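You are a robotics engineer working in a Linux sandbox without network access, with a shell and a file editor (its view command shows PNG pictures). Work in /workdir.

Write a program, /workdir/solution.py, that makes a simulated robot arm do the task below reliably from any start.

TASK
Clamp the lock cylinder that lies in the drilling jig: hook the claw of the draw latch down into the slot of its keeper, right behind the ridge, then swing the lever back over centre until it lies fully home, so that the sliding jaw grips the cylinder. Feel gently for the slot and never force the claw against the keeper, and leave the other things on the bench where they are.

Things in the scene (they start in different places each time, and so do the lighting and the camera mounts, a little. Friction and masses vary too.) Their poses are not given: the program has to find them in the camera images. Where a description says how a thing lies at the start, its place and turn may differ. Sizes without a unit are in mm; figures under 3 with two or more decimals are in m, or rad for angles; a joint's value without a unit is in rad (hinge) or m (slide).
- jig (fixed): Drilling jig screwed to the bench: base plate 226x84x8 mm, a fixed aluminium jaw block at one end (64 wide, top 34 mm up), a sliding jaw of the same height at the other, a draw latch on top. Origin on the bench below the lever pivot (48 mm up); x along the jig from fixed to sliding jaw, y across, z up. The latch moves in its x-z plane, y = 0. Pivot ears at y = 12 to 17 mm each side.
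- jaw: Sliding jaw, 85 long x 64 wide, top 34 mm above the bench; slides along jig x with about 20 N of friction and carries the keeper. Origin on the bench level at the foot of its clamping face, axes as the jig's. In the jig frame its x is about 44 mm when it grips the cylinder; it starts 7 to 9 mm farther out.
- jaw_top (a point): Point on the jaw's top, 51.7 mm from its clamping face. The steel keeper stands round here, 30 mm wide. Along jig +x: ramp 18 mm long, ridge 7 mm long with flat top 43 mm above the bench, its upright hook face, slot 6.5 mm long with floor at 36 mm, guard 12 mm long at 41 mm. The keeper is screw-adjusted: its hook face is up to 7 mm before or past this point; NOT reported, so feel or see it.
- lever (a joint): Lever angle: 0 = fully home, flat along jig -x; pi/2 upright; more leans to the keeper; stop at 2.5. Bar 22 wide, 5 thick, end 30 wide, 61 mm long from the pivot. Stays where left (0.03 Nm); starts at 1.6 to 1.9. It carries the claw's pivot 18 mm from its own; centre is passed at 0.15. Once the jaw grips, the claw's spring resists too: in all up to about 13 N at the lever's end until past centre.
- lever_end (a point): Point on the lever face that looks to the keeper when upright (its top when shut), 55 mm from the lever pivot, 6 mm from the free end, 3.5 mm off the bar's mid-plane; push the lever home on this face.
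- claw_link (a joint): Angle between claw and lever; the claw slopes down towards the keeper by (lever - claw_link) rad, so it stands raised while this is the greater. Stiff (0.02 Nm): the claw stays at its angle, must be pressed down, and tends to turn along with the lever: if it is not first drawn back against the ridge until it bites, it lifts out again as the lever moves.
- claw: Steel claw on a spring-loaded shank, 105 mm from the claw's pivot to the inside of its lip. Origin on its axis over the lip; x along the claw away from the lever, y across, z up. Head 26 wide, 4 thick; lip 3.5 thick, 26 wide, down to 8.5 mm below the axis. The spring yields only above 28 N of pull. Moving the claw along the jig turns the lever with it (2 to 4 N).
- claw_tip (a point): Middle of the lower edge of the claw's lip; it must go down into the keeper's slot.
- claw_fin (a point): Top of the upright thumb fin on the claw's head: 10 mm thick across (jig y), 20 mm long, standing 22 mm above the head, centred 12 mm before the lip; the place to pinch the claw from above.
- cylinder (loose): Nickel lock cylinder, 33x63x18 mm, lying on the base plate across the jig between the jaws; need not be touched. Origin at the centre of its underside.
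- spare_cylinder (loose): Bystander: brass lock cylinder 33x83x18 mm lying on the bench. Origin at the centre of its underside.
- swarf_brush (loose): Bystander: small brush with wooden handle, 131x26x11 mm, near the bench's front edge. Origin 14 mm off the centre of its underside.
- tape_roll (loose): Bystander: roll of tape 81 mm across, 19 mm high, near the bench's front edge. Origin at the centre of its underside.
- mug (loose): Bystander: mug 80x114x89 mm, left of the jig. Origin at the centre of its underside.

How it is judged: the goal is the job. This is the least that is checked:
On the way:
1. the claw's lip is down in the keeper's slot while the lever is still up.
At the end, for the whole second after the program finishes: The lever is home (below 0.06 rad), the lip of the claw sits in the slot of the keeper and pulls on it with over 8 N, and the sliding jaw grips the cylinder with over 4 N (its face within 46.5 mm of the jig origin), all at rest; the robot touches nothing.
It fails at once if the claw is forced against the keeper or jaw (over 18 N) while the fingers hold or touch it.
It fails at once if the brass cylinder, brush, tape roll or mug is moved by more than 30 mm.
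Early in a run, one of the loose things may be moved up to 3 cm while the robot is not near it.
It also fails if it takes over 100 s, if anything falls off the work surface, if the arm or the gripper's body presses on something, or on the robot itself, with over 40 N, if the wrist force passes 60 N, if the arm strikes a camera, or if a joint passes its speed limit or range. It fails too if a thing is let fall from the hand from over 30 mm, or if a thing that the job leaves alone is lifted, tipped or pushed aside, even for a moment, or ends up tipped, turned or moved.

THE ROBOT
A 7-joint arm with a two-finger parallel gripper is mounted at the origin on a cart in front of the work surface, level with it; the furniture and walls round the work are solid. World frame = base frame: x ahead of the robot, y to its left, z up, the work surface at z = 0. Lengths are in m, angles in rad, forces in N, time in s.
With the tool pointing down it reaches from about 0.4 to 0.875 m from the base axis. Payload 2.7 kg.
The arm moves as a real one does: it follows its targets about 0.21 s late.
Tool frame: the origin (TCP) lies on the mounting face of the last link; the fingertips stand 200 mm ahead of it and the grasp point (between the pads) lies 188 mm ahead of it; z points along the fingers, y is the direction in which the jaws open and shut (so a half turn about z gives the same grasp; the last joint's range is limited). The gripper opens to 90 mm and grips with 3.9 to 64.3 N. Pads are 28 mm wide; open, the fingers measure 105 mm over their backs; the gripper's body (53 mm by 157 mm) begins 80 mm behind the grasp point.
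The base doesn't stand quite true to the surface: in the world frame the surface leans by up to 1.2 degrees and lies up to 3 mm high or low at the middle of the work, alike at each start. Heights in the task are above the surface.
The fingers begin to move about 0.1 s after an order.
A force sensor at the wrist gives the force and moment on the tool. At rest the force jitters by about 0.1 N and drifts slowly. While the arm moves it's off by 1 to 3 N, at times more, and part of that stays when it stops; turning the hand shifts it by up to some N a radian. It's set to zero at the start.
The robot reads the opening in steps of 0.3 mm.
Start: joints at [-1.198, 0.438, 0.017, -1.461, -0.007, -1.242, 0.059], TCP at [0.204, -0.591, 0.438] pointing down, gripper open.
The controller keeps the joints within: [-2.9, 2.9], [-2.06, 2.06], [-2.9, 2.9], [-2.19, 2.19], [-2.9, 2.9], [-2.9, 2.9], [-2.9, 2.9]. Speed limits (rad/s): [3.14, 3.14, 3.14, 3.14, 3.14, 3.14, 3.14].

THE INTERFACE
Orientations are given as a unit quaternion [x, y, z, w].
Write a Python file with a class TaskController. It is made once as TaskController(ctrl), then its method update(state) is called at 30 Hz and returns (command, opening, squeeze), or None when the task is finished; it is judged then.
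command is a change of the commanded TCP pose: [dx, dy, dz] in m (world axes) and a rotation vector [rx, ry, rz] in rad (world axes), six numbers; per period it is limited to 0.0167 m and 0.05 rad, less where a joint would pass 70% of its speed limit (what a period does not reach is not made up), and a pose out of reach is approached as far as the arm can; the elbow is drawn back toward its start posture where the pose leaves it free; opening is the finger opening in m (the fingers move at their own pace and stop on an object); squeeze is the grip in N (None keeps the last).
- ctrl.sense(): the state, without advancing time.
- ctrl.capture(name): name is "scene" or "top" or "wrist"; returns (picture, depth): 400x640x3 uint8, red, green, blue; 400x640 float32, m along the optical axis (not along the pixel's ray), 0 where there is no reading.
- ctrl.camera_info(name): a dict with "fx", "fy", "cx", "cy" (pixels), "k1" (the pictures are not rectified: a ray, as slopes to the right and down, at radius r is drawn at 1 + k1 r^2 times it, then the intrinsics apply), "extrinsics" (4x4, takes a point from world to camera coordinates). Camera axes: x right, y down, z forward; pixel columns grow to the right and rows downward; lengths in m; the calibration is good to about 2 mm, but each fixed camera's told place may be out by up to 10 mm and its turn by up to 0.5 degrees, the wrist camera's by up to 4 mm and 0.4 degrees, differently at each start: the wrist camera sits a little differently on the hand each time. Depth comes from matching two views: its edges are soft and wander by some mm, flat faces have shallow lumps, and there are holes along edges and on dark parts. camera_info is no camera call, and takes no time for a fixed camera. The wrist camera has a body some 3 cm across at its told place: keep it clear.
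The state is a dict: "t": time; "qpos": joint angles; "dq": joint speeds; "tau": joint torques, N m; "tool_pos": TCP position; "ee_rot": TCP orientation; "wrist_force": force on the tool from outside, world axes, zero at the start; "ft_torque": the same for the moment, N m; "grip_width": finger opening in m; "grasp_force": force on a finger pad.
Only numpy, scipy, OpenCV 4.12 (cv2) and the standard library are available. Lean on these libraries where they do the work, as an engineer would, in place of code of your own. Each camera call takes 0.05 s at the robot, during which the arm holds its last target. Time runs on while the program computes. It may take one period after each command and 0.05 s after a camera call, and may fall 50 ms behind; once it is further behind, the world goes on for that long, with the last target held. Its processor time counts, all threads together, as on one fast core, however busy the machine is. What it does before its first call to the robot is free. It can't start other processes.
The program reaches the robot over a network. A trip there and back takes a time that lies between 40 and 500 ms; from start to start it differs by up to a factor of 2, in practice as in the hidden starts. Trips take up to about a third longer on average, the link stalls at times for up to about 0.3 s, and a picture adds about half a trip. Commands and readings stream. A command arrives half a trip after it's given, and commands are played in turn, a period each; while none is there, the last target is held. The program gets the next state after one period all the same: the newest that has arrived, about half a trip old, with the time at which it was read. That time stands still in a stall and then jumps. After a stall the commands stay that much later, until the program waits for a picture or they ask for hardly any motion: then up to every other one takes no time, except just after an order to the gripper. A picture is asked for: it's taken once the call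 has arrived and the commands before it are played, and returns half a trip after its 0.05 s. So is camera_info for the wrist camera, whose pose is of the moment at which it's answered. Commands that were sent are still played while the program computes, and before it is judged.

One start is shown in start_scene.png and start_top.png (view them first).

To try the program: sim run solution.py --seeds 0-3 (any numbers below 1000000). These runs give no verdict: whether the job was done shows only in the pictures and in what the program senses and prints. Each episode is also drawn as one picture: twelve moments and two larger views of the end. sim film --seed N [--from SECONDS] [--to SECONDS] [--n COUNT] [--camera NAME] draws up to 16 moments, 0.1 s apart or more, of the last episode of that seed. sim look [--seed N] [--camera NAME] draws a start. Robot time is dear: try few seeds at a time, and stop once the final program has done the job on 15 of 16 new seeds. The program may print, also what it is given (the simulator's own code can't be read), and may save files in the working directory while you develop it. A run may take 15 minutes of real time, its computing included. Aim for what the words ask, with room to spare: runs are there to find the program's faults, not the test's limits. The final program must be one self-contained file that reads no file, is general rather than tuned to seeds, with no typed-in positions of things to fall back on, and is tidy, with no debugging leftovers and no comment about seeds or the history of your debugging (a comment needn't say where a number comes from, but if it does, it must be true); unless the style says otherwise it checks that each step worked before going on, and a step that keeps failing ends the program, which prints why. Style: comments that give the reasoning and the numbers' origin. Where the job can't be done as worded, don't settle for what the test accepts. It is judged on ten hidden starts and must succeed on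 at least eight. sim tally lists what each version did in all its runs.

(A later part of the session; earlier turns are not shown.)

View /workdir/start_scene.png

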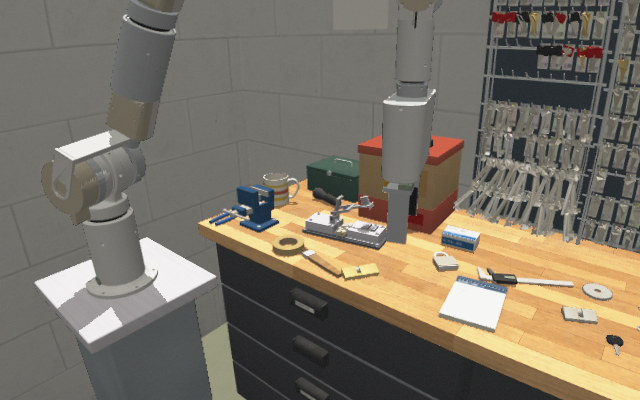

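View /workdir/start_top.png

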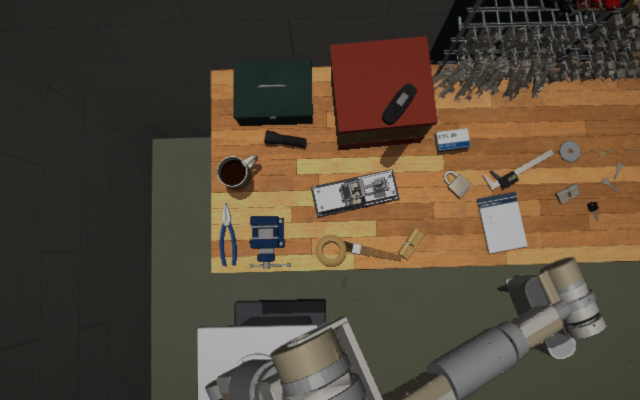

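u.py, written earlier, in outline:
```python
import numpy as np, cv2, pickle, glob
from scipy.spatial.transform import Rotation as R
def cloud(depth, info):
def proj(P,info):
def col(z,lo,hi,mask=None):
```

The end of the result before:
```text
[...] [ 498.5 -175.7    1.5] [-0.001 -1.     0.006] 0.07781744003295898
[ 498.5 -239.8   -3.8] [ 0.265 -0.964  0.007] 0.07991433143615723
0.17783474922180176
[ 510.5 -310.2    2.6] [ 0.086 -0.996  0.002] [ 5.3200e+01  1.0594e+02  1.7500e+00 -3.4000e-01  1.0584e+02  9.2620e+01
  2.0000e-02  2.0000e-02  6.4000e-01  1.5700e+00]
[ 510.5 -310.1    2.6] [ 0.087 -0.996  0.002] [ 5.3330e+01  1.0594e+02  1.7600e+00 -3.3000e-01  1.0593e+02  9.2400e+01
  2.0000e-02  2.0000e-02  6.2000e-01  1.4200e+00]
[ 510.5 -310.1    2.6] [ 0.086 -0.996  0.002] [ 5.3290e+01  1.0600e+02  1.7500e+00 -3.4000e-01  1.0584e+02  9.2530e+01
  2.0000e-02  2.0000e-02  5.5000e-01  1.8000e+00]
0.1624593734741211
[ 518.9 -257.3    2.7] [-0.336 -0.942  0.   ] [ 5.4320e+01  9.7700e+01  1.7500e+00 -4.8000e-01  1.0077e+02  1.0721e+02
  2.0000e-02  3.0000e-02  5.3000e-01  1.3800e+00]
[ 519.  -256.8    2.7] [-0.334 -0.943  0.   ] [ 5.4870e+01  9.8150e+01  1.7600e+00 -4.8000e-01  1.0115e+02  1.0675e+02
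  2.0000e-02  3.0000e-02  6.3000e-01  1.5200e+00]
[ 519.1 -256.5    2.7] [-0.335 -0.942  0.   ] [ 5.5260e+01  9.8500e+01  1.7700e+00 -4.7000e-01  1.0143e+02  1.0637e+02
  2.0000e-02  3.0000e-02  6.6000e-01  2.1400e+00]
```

```bash
cd /workdir; cat > part_b.py <<'E'


# -------------------------------------------------------------------- motion

TOOL_DOWN = np.diag([1.0, -1.0, -1.0])       # tool x along the jig, jaws across it


def hand_pose(frame, point, pitch=0.0, lean=0.0):
    """The tool frame with the fingertips' middle at `point` of the jig's frame.

    `pitch` tips the hand towards the keeper's end, `lean` towards jig -y.
    """
    axes = frame.axes @ Rotation.from_euler("YX", [pitch, lean]).as_matrix() @ TOOL_DOWN
    return Frame(axes, frame.world(np.asarray(point, float)) - TIP_AHEAD * axes[:, 2])


class Arm:
    """Motions as generators: each yields one command a period."""

    def __init__(self, ctrl):
        self.ctrl = ctrl
        self.state = ctrl.sense()
        self.target = self.tool          # the commanded pose, summed from the commands
        self.sag = np.zeros(3)           # where the fingertips rest, less where they are sent
        self.opening, self.squeeze = FULLY_OPEN, 10.0
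        self.forces = deque(maxlen=9)
        self.zero = np.zeros(3)

    def observe(self, state):
        self.state = state
        self.forces.append(state["wrist_force"])

    @property
    def tool(self):
        return Frame(Rotation.from_quat(self.state["ee_rot"]).as_matrix(),
                     1000 * self.state["tool_pos"])

    @property
    def tips(self):
        return self.tool.world(np.array([0, 0, TIP_AHEAD]))

    def force(self, frame, readings=2):
        """Force on the hand since the last tare, in `frame`'s axes."""
        return (np.mean(list(self.forces)[-readings:], axis=0) - self.zero) @ frame.axes

    def step(self, pose):
        origin = pose.origin - self.sag
        spin = Rotation.from_matrix(pose.axes @ self.target.axes.T).as_rotvec()
        shift = origin - self.target.origin
        self.target = Frame(pose.axes, origin)
        return np.r_[shift / 1000, spin]

    def wait(self, seconds):
        for _ in range(round(seconds * RATE)):
            yield np.zeros(6)

    def settle(self, seconds=0.5):
        """Wait until all commands are played and the arm, 0.21 s late, has caught up."""
        yield np.zeros(6)
        self.ctrl.camera_info("wrist")       # answered only once the commands are played
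        until = self.ctrl.sense()["t"] + seconds
        while self.state["t"] < until:
            yield np.zeros(6)

    def tare(self):
        """At rest and touching nothing fixed: zero the force, whose error shifts with each move."""
        self.zero = np.mean(self.forces, axis=0)

    def follow(self, path, seconds):
        """Play path(0..1), starting and ending gently."""
        periods = max(round(seconds * RATE), 1)
        for i in range(1, periods + 1):
            yield self.step(path((1 - np.cos(np.pi * i / periods)) / 2))

    def move(self, pose, speed=250.0):
        """Move the fingertips straight to `pose`, at a peak `speed` in mm/s and 0.9 rad/s."""
        ahead = np.array([0, 0, TIP_AHEAD])
        axes, start, end = self.target.axes, self.target.world(ahead) + self.sag, pose.world(ahead)
        spin = Rotation.from_matrix(pose.axes @ axes.T).as_rotvec()

        def path(s):
            turned = Rotation.from_rotvec(s * spin).as_matrix() @ axes
            return Frame(turned, start + s * (end - start) - turned @ ahead)

        seconds = np.pi / 2 * max(np.linalg.norm(end - start) / speed, np.linalg.norm(spin) / 0.9)
        yield from self.follow(path, max(seconds, 0.4))

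    def measure_sag(self):
        """At rest in the air the tips are about 1 mm off their target; allow for it from now on."""
        self.sag = self.tips - self.target.world(np.array([0, 0, TIP_AHEAD]))

    def wrist_view(self):
        yield from self.settle(0.4)
        _, depth = self.ctrl.capture("wrist")
        view = View(depth, self.ctrl.camera_info("wrist"))
        self.observe(self.ctrl.sense())
        correct_wrist_view(view, self.tool)
        return view
E
cat > exp1.py <<'E'

import pickle
class TaskController:
    def __init__(s,ctrl):
        s.ctrl=ctrl; s.arm=Arm(ctrl); s.g=s.run(); s.log=[]; s.tag='start'; s.views=[]; s.jigs=[]
    def update(s,st):
        s.arm.observe(st)
        try: c=next(s.g)
        except StopIteration:
            pickle.dump((s.log,s.jigs[0].frame.axes,s.jigs[0].frame.origin),open('data/e1_%d.pkl'%s.jigs[0].frame.origin[0],'wb')); return None
        s.log.append((s.tag,st,s.arm.target.world(np.array([0,0,200.]))+s.arm.sag,s.arm.tips))
        return c,s.arm.opening/1000,s.arm.squeeze
    def show(s,j): s.jigs.append(j); print(s.arm.state['t'],j.frame.origin.round(1),np.round([j.jaw,j.hook,j.lever,j.slope,*j.lip],2).tolist())
    def run(s):
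        a=s.arm
        fr=find_jig(View(s.ctrl.capture('top')[1],s.ctrl.camera_info('top')))
        yield from a.move(hand_pose(fr,[25,0,200]),330); v=yield from a.wrist_view()
        F=JigFitter([v],Jig(fr))
        for q in (('y',27,3),('x',27,3),('slope',60,4),('lever',12,2)): F.scan(*q)
        F.refine((*POSE,'jaw','lever','slope')); j=F.jig; s.show(j); W=[v]
        for p in ([20,15,160],[85,10,155]):
            yield from a.move(hand_pose(j.frame,p)); W.append((yield from a.wrist_view()))
        F=JigFitter(W,j); F.scan('hook',10,2); F.refine((*POSE,'jaw','hook','lever','slope')); j=F.jig; s.show(j); fr=j.frame
        def grip(l,sl,up=0):
            x,z=on_claw(l,sl,[FIN_X,9+up]); return hand_pose(fr,[x,0,z],sl-.15)
        yield from a.move(grip(j.lever,j.slope,28)); a.opening=30; yield from a.settle(.6); a.measure_sag(); print('sag',a.sag)
        s.tag='down'; yield from a.move(grip(j.lever,j.slope),50); yield from a.settle(.6); a.tare()
        s.tag='close'; a.opening=0; a.squeeze=6; yield from a.settle(1.2); print('grip',a.state['grip_width'],a.state['grasp_force'],a.force(fr,9))
        lip=np.array([j.hook+8,48]); l0=j.lip
        s.tag='swing'; A0=np.array([j.lever,j.slope]); A1=latch_angles(lip); print(A1)
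        yield from a.follow(lambda u:grip(*(A0+u*(A1-A0))),3); yield from a.settle(.8); print(a.force(fr,9)); a.tare()
        s.tag='desc'
        while lip[1]>37 and a.force(fr)[2]<3:
            lip[1]-=2/30; yield a.step(grip(*latch_angles(lip)))
        print(lip); s.tag='hold'; yield from a.settle(1); print(a.force(fr,9))
        s.tag='back'
        while lip[0]>j.hook-3 and a.force(fr)[0]<8:
            lip[0]-=2/30; yield a.step(grip(*latch_angles(lip)))
        print(lip); s.tag='hold'; yield from a.settle(1); print(a.force(fr,9))
        s.tag='desc2'
        while lip[1]>32 and a.force(fr)[2]<6:
            lip[1]-=2/30; yield a.step(grip(*latch_angles(lip)))
        print(lip); s.tag='hold'; yield from a.settle(1); print(a.force(fr,9))
        s.tag='open'; a.opening=90; yield from a.settle(.8)
        yield from a.move(grip(*latch_angles(lip),40)); yield from a.move(hand_pose(fr,[40,10,135])); v=yield from a.wrist_view()
        l,sl=latch_angles([j.hook+2,38]); F=JigFitter([v],replace(j,lever=l,slope=sl)); F.scan('slope',20,2);F.scan('lever',20,2); F.refine((*POSE,'jaw','hook','lever','slope')); s.show(F.jig)
E
(echo "from collections import deque"; cat part_a.py part_b.py exp1.py) > e.py; sim run e.py --seeds 1
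cat > pl.py <<'E'
from u import *
import sys
def plot(f,t0=None,t1=None,out='a.png'):
    log,ax,o=pickle.load(open(f,'rb'))[:3]
    if t0 is None: t0=[l[1]['t'] for l in log if l[0]=='down'][0]
    log=[l for l in log if l[1]['t']>=t0 and (t1 is None or l[1]['t']<=t1)]
    t=np.array([l[1]['t'] for l in log]); F=np.array([l[1]['wrist_force'] for l in log])@ax; F-=F[0]
    c=(np.array([l[2] for l in log])-o)@ax; p=(np.array([l[3] for l in log])-o)@ax
    W=1700; ims=[]
    for Y,lo,hi,st in ((F,-16,20,2),(c-p,-4,4,1),(p-[80,-40,0],20,80,5) if 0 else (np.c_[p[:,0]-p[:,0].max()+70,p[:,1]+40,p[:,2]],35,75,5),(np.array([[l[1]['grip_width']*1e3,l[1]['grasp_force']] for l in log]),0,20,5)):
        H=420 if Y is F else 260; im=np.full((H,W,3),255,np.uint8); X=lambda t:((t-t0)/(log[-1][1]['t']-t0)*(W-40)+30); V=lambda y:(hi-y)/(hi-lo)*H
        for y in range(lo,hi,st): cv2.line(im,(0,int(V(y))),(W,int(V(y))),(150 if y==0 else 225,)*3); cv2.putText(im,str(y),(0,int(V(y))),0,.4,0)
        for s in range(int(t0)+1,int(t[-1])+1): cv2.putText(im,str(s),(int(X(s)),H-3),0,.4,0)
        n=0
        for i in range(1,len(log)):
            if log[i][0]!=log[i-1][0]: n+=1; cv2.line(im,(int(X(t[i])),0),(int(X(t[i])),H),(180,)*3); cv2.putText(im,log[i][0],(int(X(t[i])),12+12*(n%3)),0,.4,0)
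        for k in range(Y.shape[1]): cv2.polylines(im,[np.c_[X(t),V(Y[:,k])].astype(np.int32)],False,C[k],1,cv2.LINE_AA)
        im[-1]=0; ims.append(im)
    cv2.imwrite(out,np.vstack(ims))
if __name__=='__main__': plot(sys.argv[1],*map(float,sys.argv[2:]))
E
python3 pl.py data/e1_*.pkl
```

View /workdir/a.png

```text
seed 1: ran (34.09 s, 2.55 s of it while the program computed)
  peaks (forces smoothed over 0.04 s; joint_speed as a share of its limit): {'wrist_N': 9.59, 'joint_speed': 0.3}
  printed:
    3.125 [ 511.  -309.9    2.8] [53.01, 103.7, 1.75, -0.35, 105.59, 93.53]
    6.5167 [ 511.3 -309.3    2.7] [53.54, 106.55, 1.75, -0.33, 106.01, 91.81]
    sag [-0.03819475 -1.01545278  1.4961913 ]
    grip 0.009894 6.001070961356163 [ 2.80575274 -1.96294422  1.0642847 ]
    [2.13391866 0.06378925]
    [ 0.32582263 -6.36665725 -1.96616849]
    [114.55210406  37.        ]
    [-1.10607629  1.29934099  0.411371  ]
    [107.55210406  37.        ]
    [7.68261962 2.21958073 3.79343765]
    [107.55210406  35.86666667]
    [4.88820755 1.40122417 7.19501535]
    32.15 [ 510.7 -310.1    2.9] [54.24, 105.53, 2.18, 0.12, 114.16, 41.31]
seed 1 drawn, picture: /workdir/pics/film_9_1.png
1 run
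```

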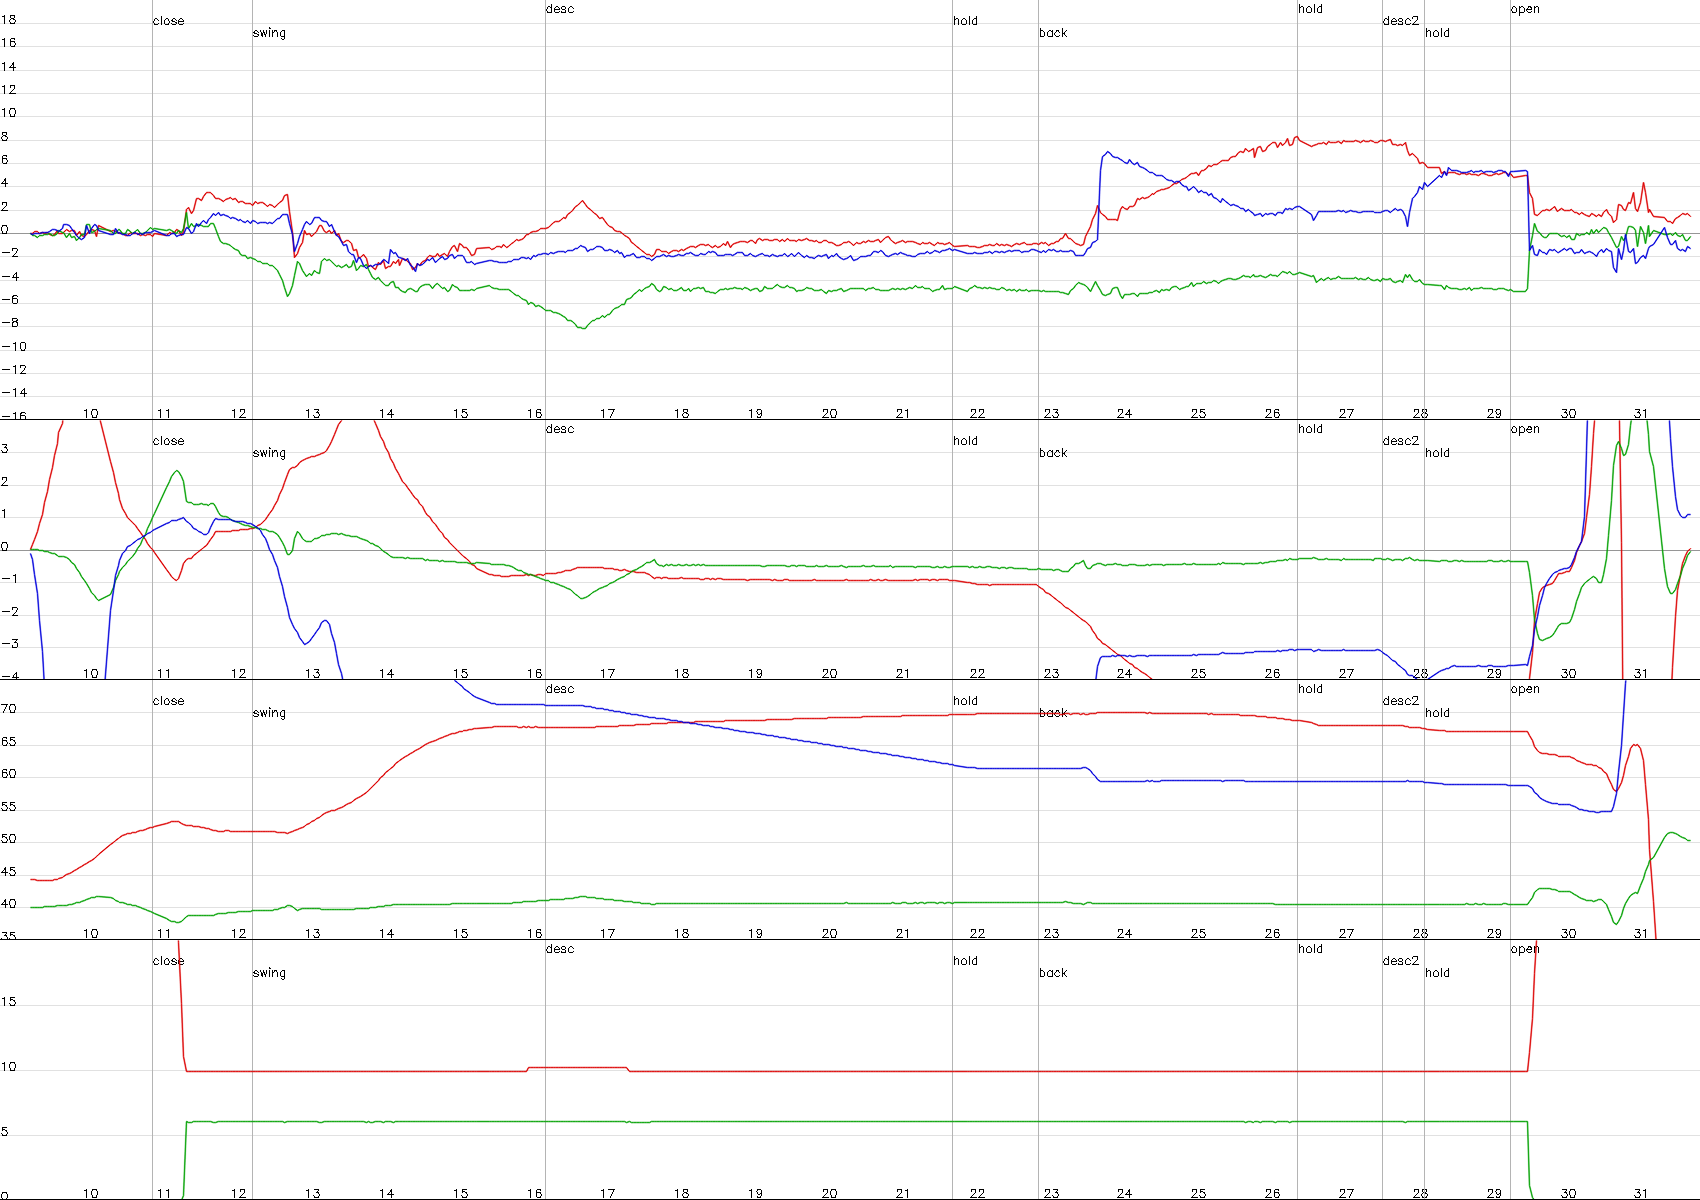

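```bash
cd /workdir; cat > t2.py <<'E'
from u import *
import sys
np.set_printoptions(linewidth=220,suppress=True,precision=2)
log,ax,o=pickle.load(open(sys.argv[1],'rb'))[:3]
t0,t1,n=map(float,sys.argv[2:5])
for l in log[::int(n)]:
    st=l[1]
    if t0<st['t']<t1:
        r=R.from_matrix(ax.T@R.from_quat(st['ee_rot']).as_matrix()@np.diag([1,-1,-1])).as_rotvec()
        print('%-6s %.2f'%(l[0],st['t']),(l[2]-o)@ax,(l[2]-l[3])@ax,(r*1e3).round(),st['wrist_force']@ax,(st['qpos']*1e3).round(1),st['tau'][[0,1,3]])
E
python3 t2.py data/e1_511.pkl 6.5 31 7
```

```text
start  7.83 [ 84.45   9.06 152.69] [-1.29 -0.64 -3.23] [ 0. -2. -1.] [-0.18 -0.51  0.07] [ -619.7   552.9    42.6 -1474.9   -26.  -1107.2   912.6] [  1.43 -20.26  15.86]
start  8.06 [ 82.29   5.39 143.66] [ -5.68  -4.87 -11.3 ] [ -1. -16.  -3.] [-0.4  -0.95  0.78] [ -611.4   552.8    35.7 -1479.4   -35.3 -1094.4   921.6] [ 12.86 -48.03  -0.17]
start  8.29 [ 80.     1.5  134.08] [ -6.91  -5.62 -11.17] [  -8. -130.   -7.] [-0.26 -1.55  1.58] [ -525.1   529.4   -22.2 -1567.7  -119.7  -972.2  1011. ] [ 14.31 -43.79   1.45]
start  8.53 [ 79.22   0.17 130.8 ] [-5.11 -2.54 -4.99] [ -14. -317.   -8.] [-1.   -0.91  0.17] [ -353.5   511.5  -146.2 -1700.4  -288.7  -790.5  1206.6] [  8.72 -35.38   4.3 ]
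start  8.88 [ 79.22   0.17 130.8 ] [-1.39 -1.43 -3.56] [   0. -469.   -3.] [-1.33 -0.87  1.46] [ -179.2   519.5  -287.6 -1800.9  -451.9  -649.9  1410.3] [  3.62 -16.93   5.03]
start  9.12 [ 79.22   0.17 130.8 ] [-1.23 -0.2  -1.99] [   1. -479.   -3.] [-1.23 -0.77  1.38] [ -166.7   522.5  -299.6 -1810.2  -464.1  -637.3  1426.5] [  6.23 -16.65   4.68]
down   9.35 [ 80.47   0.05 131.45] [ 0.33  0.01 -0.75] [   0. -480.   -2.] [-1.34 -0.75  1.41] [ -163.3   523.7  -303.1 -1811.8  -464.6  -635.   1427.6] [  6.38 -16.56   4.54]
down   9.58 [ 82.65   0.09 123.84] [ 2.53 -0.1  -8.15] [   0. -481.   -1.] [-1.66 -0.75  1.72] [ -161.1   524.8  -305.4 -1811.9  -464.6  -633.7  1427.7] [  6.23 -15.69   4.4 ]
down   9.82 [ 85.82   0.14 112.75] [  4.68  -0.29 -15.17] [  -0. -481.    1.] [-1.35 -0.53  2.1 ] [ -160.6   532.3  -308.4 -1813.3  -464.7  -624.4  1427.6] [  4.72 -15.08   4.26]
down   10.05 [ 88.     0.17 105.14] [  5.29  -1.05 -13.05] [   0. -481.    3.] [-1.62  0.24  2.05] [ -160.6   549.5  -312.8 -1816.2  -464.6  -604.2  1431.3] [ -1.07 -16.35   4.23]
down   10.41 [ 88.24   0.17 104.29] [ 2.38 -1.14 -1.25] [   0. -480.    2.] [-1.26 -0.54  1.3 ] [ -161.9   572.7  -319.8 -1819.1  -463.2  -577.7  1436. ] [ -5.87 -18.72   4.2 ]
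down   10.64 [ 88.24   0.17 104.29] [ 0.9  -0.26  0.15] [   0. -480.   -1.] [-1.42 -0.38  1.25] [ -163.3   575.7  -322.1 -1819.1  -461.4  -573.9  1436. ] [ -5.77 -17.71   4.3 ]
down   10.88 [ 88.24   0.17 104.29] [0.21 0.66 0.5 ] [  -0. -480.   -3.] [-1.64 -0.31  1.46] [ -163.3   576.7  -324.4 -1819.1  -458.8  -573.1  1435.2] [ -2.25 -17.65   5.2 ]
close  11.23 [ 88.24   0.17 104.29] [-0.89  2.37  0.92] [  -2. -479.   -5.] [-1.45 -0.45  1.35] [ -163.3   578.1  -328.1 -1819.1  -454.7  -572.4  1431. ] [  7.81 -17.75   7.69]
close  11.47 [ 88.24   0.17 104.29] [-0.25  1.47  0.76] [  -1. -480.   -3.] [0.17 0.31 1.37] [ -160.3   578.4  -330.  -1819.1  -453.9  -571.1  1429.6] [  7.06 -16.65   9.71]
close  11.70 [ 88.24   0.17 104.29] [0.23 1.37 0.53] [  -1. -480.   -2.] [1.98 0.06 2.57] [ -157.6   578.5  -332.5 -1819.   -451.4  -571.1  1427.7] [  7.74 -15.8   12.26]
close  11.93 [ 88.24   0.17 104.29] [0.57 1.03 0.95] [  -1. -479.   -2.] [ 1.42 -1.4   2.96] [ -155.6   580.1  -334.4 -1817.9  -448.5  -571.3  1425.7] [  8.15 -16.92  13.15]
close  12.17 [ 88.24   0.17 104.29] [0.64 0.8  0.87] [  -1. -479.   -1.] [ 1.21 -2.42  2.44] [ -154.    580.8  -336.2 -1817.   -446.1  -571.3  1423.9] [  8.41 -17.19  13.88]
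swing  12.40 [ 88.35   0.17 104.12] [0.79 0.66 0.59] [  -1. -479.   -1.] [ 1.11 -2.98  2.37] [ -152.5   581.3  -338.  -1816.3  -443.9  -571.4  1422.2] [  8.57 -17.46  14.41]
swing  12.63 [ 89.03   0.17 103.02] [ 1.52  0.49 -0.55] [  -1. -479.   -1.] [ 0.99 -3.77  2.65] [ -151.6   581.8  -339.2 -1815.5  -441.4  -571.5  1419.8] [  6.57 -17.76  14.92]
swing  12.87 [ 90.27   0.17 100.93] [ 2.55  0.34 -2.43] [   0. -475.   -1.] [-3.57 -4.16 -0.2 ] [ -154.3   581.8  -339.  -1813.1  -431.3  -571.6  1408.6] [ -7.19 -21.49  17.39]
swing  13.10 [91.94  0.17 97.94] [ 2.86  0.27 -2.73] [  -2. -457.    0.] [-1.78 -4.2   2.2 ] [ -179.5   581.8  -317.7 -1803.3  -414.3  -583.3  1382.7] [ -5.96 -32.53  15.98]
swing  13.33 [93.85  0.17 94.19] [ 3.2   0.48 -2.3 ] [  -4. -428.   -0.] [-1.26 -2.77  1.99] [ -219.2   581.   -284.4 -1789.4  -386.1  -600.3  1343. ] [ -6.04 -43.4   15.59]
swing  13.57 [95.83  0.17 89.87] [ 4.15  0.46 -4.38] [  -2. -391.   -1.] [-2.15 -3.24  0.44] [ -266.4   576.   -244.6 -1772.5  -349.1  -624.2  1292.7] [ -6.71 -43.28  17.03]
swing  13.80 [97.7   0.17 85.24] [ 4.35  0.34 -5.83] [  -1. -349.   -1.] [-3.32 -3.38 -1.36] [ -319.3   574.9  -201.7 -1750.8  -307.1  -653.   1235.9] [ -7.14 -42.24  18.16]
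swing  14.03 [99.33  0.17 80.56] [ 3.5   0.04 -8.55] [   2. -305.   -2.] [-4.15 -4.56 -1.21] [ -374.    574.9  -158.9 -1725.7  -263.5  -685.7  1177.3] [ -6.87 -27.72  18.99]
swing  14.27 [100.65   0.17  76.13] [  2.34  -0.23 -11.51] [   5. -260.   -3.] [-3.77 -5.21 -0.69] [ -426.8   577.1  -118.8 -1699.2  -220.8  -720.8  1121.1] [ -6.37 -20.35  19.22]
swing  14.50 [101.64   0.18  72.25] [  1.59  -0.26 -11.07] [   5. -215.   -2.] [-4.41 -5.57 -1.85] [ -474.2   586.5   -83.2 -1672.5  -181.6  -755.6  1070.6] [ -6.06 -21.33  19.12]
swing  14.73 [102.32   0.18  69.17] [  0.88  -0.31 -10.13] [   5. -173.   -2.] [-3.51 -5.32 -0.69] [ -514.2   597.2   -53.9 -1647.6  -148.1  -788.2  1028. ] [ -5.75 -21.83  18.95]
swing  14.97 [102.72   0.18  67.09] [ 0.22 -0.36 -8.8 ] [   5. -139.   -2.] [-3.08 -5.46 -0.53] [ -545.6   607.6   -31.5 -1626.3  -121.3  -816.2   994.6] [ -5.46 -22.34  18.75]
swing  15.19 [102.88   0.18  66.14] [-0.28 -0.39 -7.22] [   6. -114.   -2.] [-2.7  -5.45 -1.09] [ -566.8   616.    -16.7 -1610.5  -102.4  -836.9   971.4] [ -5.19 -22.8   18.57]
swing  15.57 [102.89   0.18  66.1 ] [-0.79 -0.44 -5.25] [  6. -94.  -2.] [-2.83 -5.27 -1.01] [ -582.4   623.5    -6.8 -1597.1   -86.5  -853.8   952.5] [ -5.06 -23.23  18.36]
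swing  15.80 [102.89   0.18  66.1 ] [-0.8  -0.51 -5.1 ] [  6. -92.  -1.] [-2.41 -5.53 -1.05] [ -583.3   624.3    -6.6 -1595.7   -84.5  -855.4   950.2] [ -4.75 -22.93  18.38]
swing  16.03 [102.89   0.18  66.1 ] [-0.78 -0.74 -5.1 ] [  6. -91.  -1.] [-1.62 -6.68 -0.68] [ -583.3   624.5    -6.6 -1595.2   -83.8  -855.7   949. ] [ -2.82 -22.78  18.32]
desc   16.27 [102.9    0.18  66.04] [-0.74 -0.93 -5.09] [  6. -91.  -0.] [-1.06 -7.13 -0.36] [ -583.3   624.8    -6.6 -1594.7   -83.   -855.8   947.9] [ -0.98 -22.66  18.26]
desc   16.50 [102.98   0.18  65.61] [-0.67 -1.12 -5.52] [  7. -91.   0.] [-0.19 -7.66 -0.13] [ -583.4   625.     -6.7 -1594.3   -82.4  -856.    946.8] [  0.05 -22.42  18.28]
desc   16.73 [103.05   0.18  65.19] [-0.54 -1.48 -5.86] [  6. -89.   2.] [ 1.13 -8.58  0.33] [ -583.4   626.     -6.7 -1592.3   -80.9  -857.9   944. ] [ -3.47 -22.35  18.06]
desc   16.96 [103.12   0.18  64.77] [-0.55 -1.25 -5.91] [  6. -86.   1.] [ 0.12 -7.87  0.23] [ -585.1   627.6    -6.7 -1589.8   -76.9  -861.1   940.4] [ -3.09 -22.53  18.21]
desc   17.20 [103.2    0.18  64.34] [-0.59 -0.96 -5.87] [  6. -81.   0.] [-1.26 -7.03 -0.27] [ -587.3   629.3    -6.6 -1587.1   -72.3  -864.6   936.4] [ -3.96 -22.73  18.3 ]
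desc   17.43 [103.27   0.18  63.92] [-0.66 -0.67 -5.83] [  6. -77.  -1.] [-2.29 -6.08 -0.43] [ -589.3   631.1    -6.6 -1584.5   -68.   -868.    932.6] [ -4.84 -22.95  18.41]
desc   17.67 [103.35   0.18  63.5 ] [-0.75 -0.37 -5.81] [  6. -73.  -2.] [-3.35 -5.14 -0.76] [ -591.4   632.8    -6.5 -1581.8   -63.7  -871.3   928.9] [ -5.71 -23.18  18.48]
desc   17.90 [103.42   0.18  63.07] [-0.85 -0.46 -5.88] [  6. -69.  -1.] [-3.09 -5.23 -0.57] [ -594.1   634.4    -4.9 -1579.    -61.   -874.7   925.2] [ -5.22 -23.11  18.37]
desc   18.13 [103.49   0.18  62.65] [-0.87 -0.47 -5.87] [  6. -65.  -1.] [-2.97 -5.45 -0.47] [ -596.8   636.1    -3.3 -1576.3   -57.9  -878.1   921.7] [ -5.27 -23.16  18.35]
desc   18.37 [103.57   0.18  62.22] [-0.9  -0.47 -5.88] [  6. -62.  -1.] [-2.5  -5.26 -0.29] [ -599.5   637.8    -1.8 -1573.6   -54.9  -881.4   918.2] [ -5.28 -23.19  18.34]
desc   18.59 [103.64   0.18  61.8 ] [-0.89 -0.49 -5.92] [  6. -58.  -1.] [-2.73 -5.54 -0.49] [ -602.1   639.3    -0.2 -1571.    -52.   -884.7   914.8] [ -5.27 -23.24  18.33]
desc   18.82 [103.71   0.18  61.37] [-0.92 -0.48 -5.93] [  6. -54.  -1.] [-2.42 -5.22 -0.43] [ -604.9   641.      1.4 -1568.4   -49.1  -888.1   911.5] [ -5.28 -23.27  18.32]
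desc   19.07 [103.79   0.18  60.94] [-0.92 -0.49 -5.92] [  6. -50.  -1.] [-2.12 -5.36 -0.52] [ -607.7   642.7     3.1 -1565.6   -46.2  -891.6   908.1] [ -5.27 -23.32  18.31]
desc   19.30 [103.86   0.18  60.52] [-0.92 -0.47 -5.93] [  6. -46.  -1.] [-2.15 -5.25 -0.6 ] [ -610.4   644.3     4.8 -1563.    -43.4  -895.1   904.9] [ -5.29 -23.36  18.3 ]
desc   19.53 [103.93   0.18  60.09] [-0.92 -0.5  -5.92] [  6. -42.  -1.] [-1.97 -5.05 -0.58] [ -613.2   646.      6.5 -1560.4   -40.7  -898.4   901.7] [ -5.28 -23.4   18.3 ]
desc   19.77 [104.01   0.18  59.66] [-0.93 -0.49 -5.94] [  6. -38.  -1.] [-2.05 -5.36 -0.7 ] [ -615.9   647.6     8.2 -1557.8   -38.1  -901.8   898.6] [ -5.3  -23.44  18.29]
desc   20.00 [104.08   0.18  59.23] [-0.94 -0.5  -5.96] [  6. -34.  -1.] [-2.28 -5.39 -0.57] [ -618.7   649.3    10.  -1555.2   -35.5  -905.2   895.6] [ -5.3  -23.49  18.29]
desc   20.23 [104.15   0.18  58.81] [-0.94 -0.5  -5.97] [  6. -30.  -1.] [-2.55 -5.36 -0.62] [ -621.5   650.9    11.8 -1552.6   -32.9  -908.5   892.6] [ -5.31 -23.52  18.28]
desc   20.47 [104.23   0.18  58.38] [-0.94 -0.5  -5.96] [  6. -26.  -1.] [-2.27 -5.28 -0.87] [ -624.2   652.6    13.5 -1550.    -30.4  -911.9   889.7] [ -5.32 -23.56  18.29]
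desc   20.70 [104.3    0.18  57.95] [-0.93 -0.49 -5.96] [  6. -22.  -1.] [-2.18 -5.15 -0.19] [ -626.9   654.3    15.3 -1547.5   -28.   -915.2   886.8] [ -5.33 -23.6   18.27]
desc   20.93 [104.37   0.18  57.52] [-0.94 -0.49 -5.97] [  6. -19.  -1.] [-2.05 -5.36 -0.5 ] [ -629.7   656.     17.1 -1544.9   -25.6  -918.6   884. ] [ -5.34 -23.64  18.27]
desc   21.17 [104.44   0.18  57.09] [-0.93 -0.51 -5.98] [  6. -15.  -1.] [-2.22 -5.28 -0.49] [ -632.4   657.7    18.9 -1542.4   -23.3  -921.9   881.2] [ -5.36 -23.67  18.27]
desc   21.40 [104.52   0.18  56.66] [-0.92 -0.51 -5.98] [  6. -11.  -1.] [-2.35 -5.32 -0.3 ] [ -635.1   659.3    20.8 -1539.9   -20.9  -925.2   878.4] [ -5.37 -23.71  18.27]
desc   21.63 [104.59   0.18  56.22] [-0.91 -0.54 -5.99] [ 6. -7. -1.] [-2.36 -5.07 -0.11] [ -637.8   661.     22.6 -1537.3   -18.7  -928.5   875.7] [ -5.38 -23.75  18.27]
hold   22.01 [104.62   0.18  56.04] [-1.01 -0.54 -5.51] [ 6. -1. -1.] [-2.64 -5.25 -0.36] [ -642.1   663.7    25.5 -1533.3   -15.2  -933.8   871.6] [ -5.22 -23.99  18.19]
hold   22.24 [104.62   0.18  56.04] [-1.08 -0.52 -5.34] [ 6.  0. -1.] [-2.55 -5.24 -0.21] [ -643.1   664.4    26.1 -1532.3   -14.4  -935.    870.6] [ -5.28 -23.92  18.19]
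hold   22.48 [104.62   0.18  56.04] [-1.07 -0.54 -5.32] [ 6.  0. -1.] [-2.58 -5.29 -0.22] [ -643.1   664.5    26.1 -1532.1   -14.2  -935.2   870.3] [ -5.19 -23.89  18.19]
hold   22.71 [104.62   0.18  56.04] [-1.05 -0.58 -5.32] [ 6.  1. -1.] [-2.42 -5.42 -0.25] [ -643.1   664.5    26.1 -1532.1   -14.1  -935.2   870.2] [ -4.97 -23.87  18.2 ]
back   22.94 [104.56   0.18  56.04] [-1.12 -0.58 -5.32] [ 6.  1. -1.] [-2.49 -5.41 -0.16] [ -643.2   664.5    26.1 -1532.    -14.   -935.2   870.1] [ -4.77 -23.87  18.18]
back   23.18 [104.15   0.18  56.07] [-1.52 -0.61 -5.29] [ 6.  1. -1.] [-2.22 -5.53 -0.16] [ -643.1   664.6    26.1 -1532.    -13.9  -935.3   869.9] [ -4.99 -23.83  18.22]
back   23.41 [103.74   0.18  56.1 ] [-1.93 -0.51 -5.35] [ 6.  2. -1.] [-2.25 -5.26 -0.2 ] [ -643.8   664.9    26.1 -1531.    -12.7  -936.8   868.9] [ -5.15 -23.88  18.11]
back   23.64 [103.33   0.18  56.12] [-2.36 -0.57 -4.95] [ 6.  4. -1.] [-0.95 -5.55  0.17] [ -645.2   666.     27.1 -1529.6   -11.4  -938.5   867.6] [ -4.54 -22.27  17.33]
back   23.88 [102.91   0.18  56.15] [-2.98 -0.44 -3.26] [ 4.  7. -2.] [-0.37 -5.77  8.39] [ -646.2   670.     27.3 -1526.6   -10.1  -941.1   866.5] [ -4.02 -18.9   14.37]
back   24.11 [102.49   0.18  56.17] [-3.36 -0.47 -3.25] [ 4.  9. -2.] [ 0.58 -5.84  7.51] [ -647.4   670.6    28.1 -1525.4    -8.8  -943.    865.1] [ -3.49 -18.86  14.31]
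back   24.34 [102.07   0.18  56.19] [-3.77 -0.46 -3.25] [ 4. 11. -2.] [ 1.52 -5.69  7.06] [ -648.8   670.9    29.1 -1524.3    -7.8  -944.8   863.9] [ -3.28 -19.11  14.13]
back   24.57 [101.65   0.18  56.21] [-4.17 -0.45 -3.25] [ 4. 13. -2.] [ 2.19 -5.61  6.34] [ -650.1   671.3    30.  -1523.3    -6.7  -946.4   862.7] [ -3.07 -19.38  13.96]
back   24.81 [101.22   0.18  56.23] [-4.55 -0.44 -3.24] [ 5. 15. -2.] [ 2.78 -5.12  5.82] [ -651.3   671.6    30.9 -1522.4    -5.6  -947.8   861.6] [ -2.83 -19.66  13.78]
back   25.04 [100.79   0.18  56.25] [-4.96 -0.43 -3.23] [ 5. 16. -2.] [ 3.58 -5.07  5.37] [ -652.4   672.     31.6 -1521.6    -4.6  -949.1   860.7] [ -2.61 -19.92  13.59]
back   25.27 [100.36   0.18  56.27] [-5.3  -0.44 -3.22] [ 5. 17. -2.] [ 4.24 -4.76  4.82] [ -653.4   672.2    32.3 -1520.9    -3.7  -950.4   859.7] [ -2.35 -20.19  13.46]
back   25.51 [99.93  0.18 56.28] [-5.65 -0.42 -3.18] [ 5. 19. -2.] [ 4.74 -4.4   3.92] [ -654.3   672.5    33.  -1520.3    -2.8  -951.5   858.9] [ -2.15 -20.49  13.3 ]
back   25.74 [99.5   0.19 56.3 ] [-5.98 -0.41 -3.16] [ 5. 20. -2.] [ 5.73 -4.29  3.24] [ -655.1   672.7    33.6 -1519.8    -1.9  -952.5   858.2] [ -1.93 -20.73  13.16]
back   25.98 [99.06  0.19 56.31] [-6.25 -0.4  -3.13] [ 6. 21. -2.] [ 5.52 -4.29  2.84] [ -655.9   672.8    34.2 -1519.4    -1.1  -953.5   857.5] [ -1.77 -20.97  13.06]
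back   26.21 [98.62  0.19 56.33] [-6.35 -0.33 -3.11] [ 6. 23. -2.] [ 6.27 -3.96  3.2 ] [ -656.4   672.8    34.7 -1519.3    -0.2  -954.6   856.9] [ -1.74 -20.92  13.31]
hold   26.44 [98.25  0.19 56.34] [-6.41 -0.29 -3.08] [ 6. 24. -2.] [ 6.76 -3.98  3.68] [ -656.9   672.8    35.3 -1519.3     0.6  -955.4   856.4] [ -1.65 -20.99  13.46]
hold   26.80 [98.25  0.19 56.34] [-5.68 -0.28 -3.08] [ 5. 26. -2.] [ 6.3  -4.56  3.31] [ -657.3   672.8    36.  -1519.      1.9  -957.3   855.8] [ -1.72 -21.12  13.12]
hold   27.03 [98.25  0.19 56.34] [-5.69 -0.31 -3.09] [ 5. 26. -2.] [ 6.22 -4.45  3.27] [ -657.4   672.8    36.  -1519.      2.   -957.3   855.7] [ -1.69 -21.11  13.15]
hold   27.27 [98.25  0.19 56.34] [-5.7  -0.29 -3.09] [ 5. 26. -2.] [ 6.33 -4.49  3.21] [ -657.4   672.8    36.  -1519.      2.1  -957.3   855.7] [ -1.6  -21.08  13.16]
hold   27.49 [98.25  0.19 56.34] [-5.69 -0.26 -3.08] [ 5. 26. -2.] [ 6.28 -4.59  3.21] [ -657.4   672.8    36.  -1519.      2.1  -957.3   855.6] [ -1.54 -21.05  13.18]
desc2  27.73 [98.3   0.19 56.03] [-5.58 -0.33 -3.41] [ 6. 26. -2.] [ 6.12 -4.71  3.39] [ -657.4   672.8    36.  -1519.      2.2  -957.3   855.6] [ -1.46 -21.02  13.2 ]
desc2  27.97 [98.39  0.19 55.6 ] [-5.18 -0.23 -3.85] [ 5. 28. -3.] [ 5.2  -4.06  3.16] [ -657.7   673.     36.  -1518.4     3.5  -959.    854.7] [ -2.71 -20.45  13.5 ]
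hold   28.20 [98.44  0.19 55.29] [-4.91 -0.33 -3.97] [ 5. 32. -2.] [ 4.11 -4.96  5.4 ] [ -660.4   674.5    38.4 -1515.7     5.4  -963.3   852.5] [ -2.34 -19.61  13.22]
hold   28.57 [98.44  0.19 55.29] [-4.55 -0.32 -3.56] [ 5. 38. -2.] [ 3.69 -5.29  6.82] [ -663.7   676.5    41.  -1512.6     8.2  -968.3   849.6] [ -2.48 -19.2   13.25]
hold   28.80 [98.44  0.19 55.29] [-4.55 -0.35 -3.58] [ 5. 38. -2.] [ 3.54 -5.42  6.76] [ -663.9   676.6    41.2 -1512.3     8.4  -968.8   849.3] [ -2.51 -19.14  13.29]
hold   29.02 [98.44  0.19 55.29] [-4.56 -0.33 -3.57] [ 5. 38. -2.] [ 3.43 -5.28  6.72] [ -663.9   676.6    41.2 -1512.3     8.4  -968.8   849.3] [ -2.5  -19.14  13.29]
hold   29.26 [98.44  0.19 55.29] [-4.55 -0.35 -3.59] [ 5. 38. -2.] [ 3.67 -5.38  6.68] [ -663.9   676.6    41.2 -1512.3     8.5  -968.8   849.3] [ -2.47 -19.14  13.29]
open   29.62 [98.44  0.19 55.29] [-3.16 -1.4  -2.95] [ 7. 41. -3.] [ 1.48 -0.76  0.33] [ -663.8   677.3    42.3 -1512.4    11.9  -968.6   849.3] [ -1.9  -21.8   12.55]
open   29.86 [98.44  0.19 55.29] [-1.05 -2.7  -0.87] [ 7. 46. -2.] [ 0.47 -0.56  0.  ] [ -663.7   680.1    45.3 -1512.4    13.8  -968.7   849.3] [  0.87 -23.34   8.33]
open   30.09 [98.44  0.19 55.29] [-0.67 -2.25 -0.57] [ 5. 47. -2.] [ 0.45 -0.87 -0.04] [ -663.8   680.6    45.3 -1512.4    13.8  -970.1   849.3] [  3.69 -23.15   4.14]
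open   30.32 [98.58  0.19 55.96] [ 0.52 -1.04  1.03] [ 3. 49. -2.] [ 0.1  -0.63 -0.29] [ -663.8   680.6    45.2 -1515.1    13.7  -970.2   849.3] [  6.53 -23.06   4.87]
open   30.56 [104.4    0.17  84.69] [ 7.18 -1.   29.99] [ 2. 50. -1.] [-0.07 -0.2  -0.01] [ -662.9   680.6    45.3 -1515.8    13.8  -970.8   849.3] [  6.   -25.63   5.51]
open   30.79 [100.     1.12  98.35] [ 5.79  3.33 37.61] [-11.  61.   1.] [ 0.92 -1.68  0.09] [ -662.7   675.9    45.3 -1508.4    13.8 -1000.5   847.5] [ -5.08 -54.69  17.83]
```

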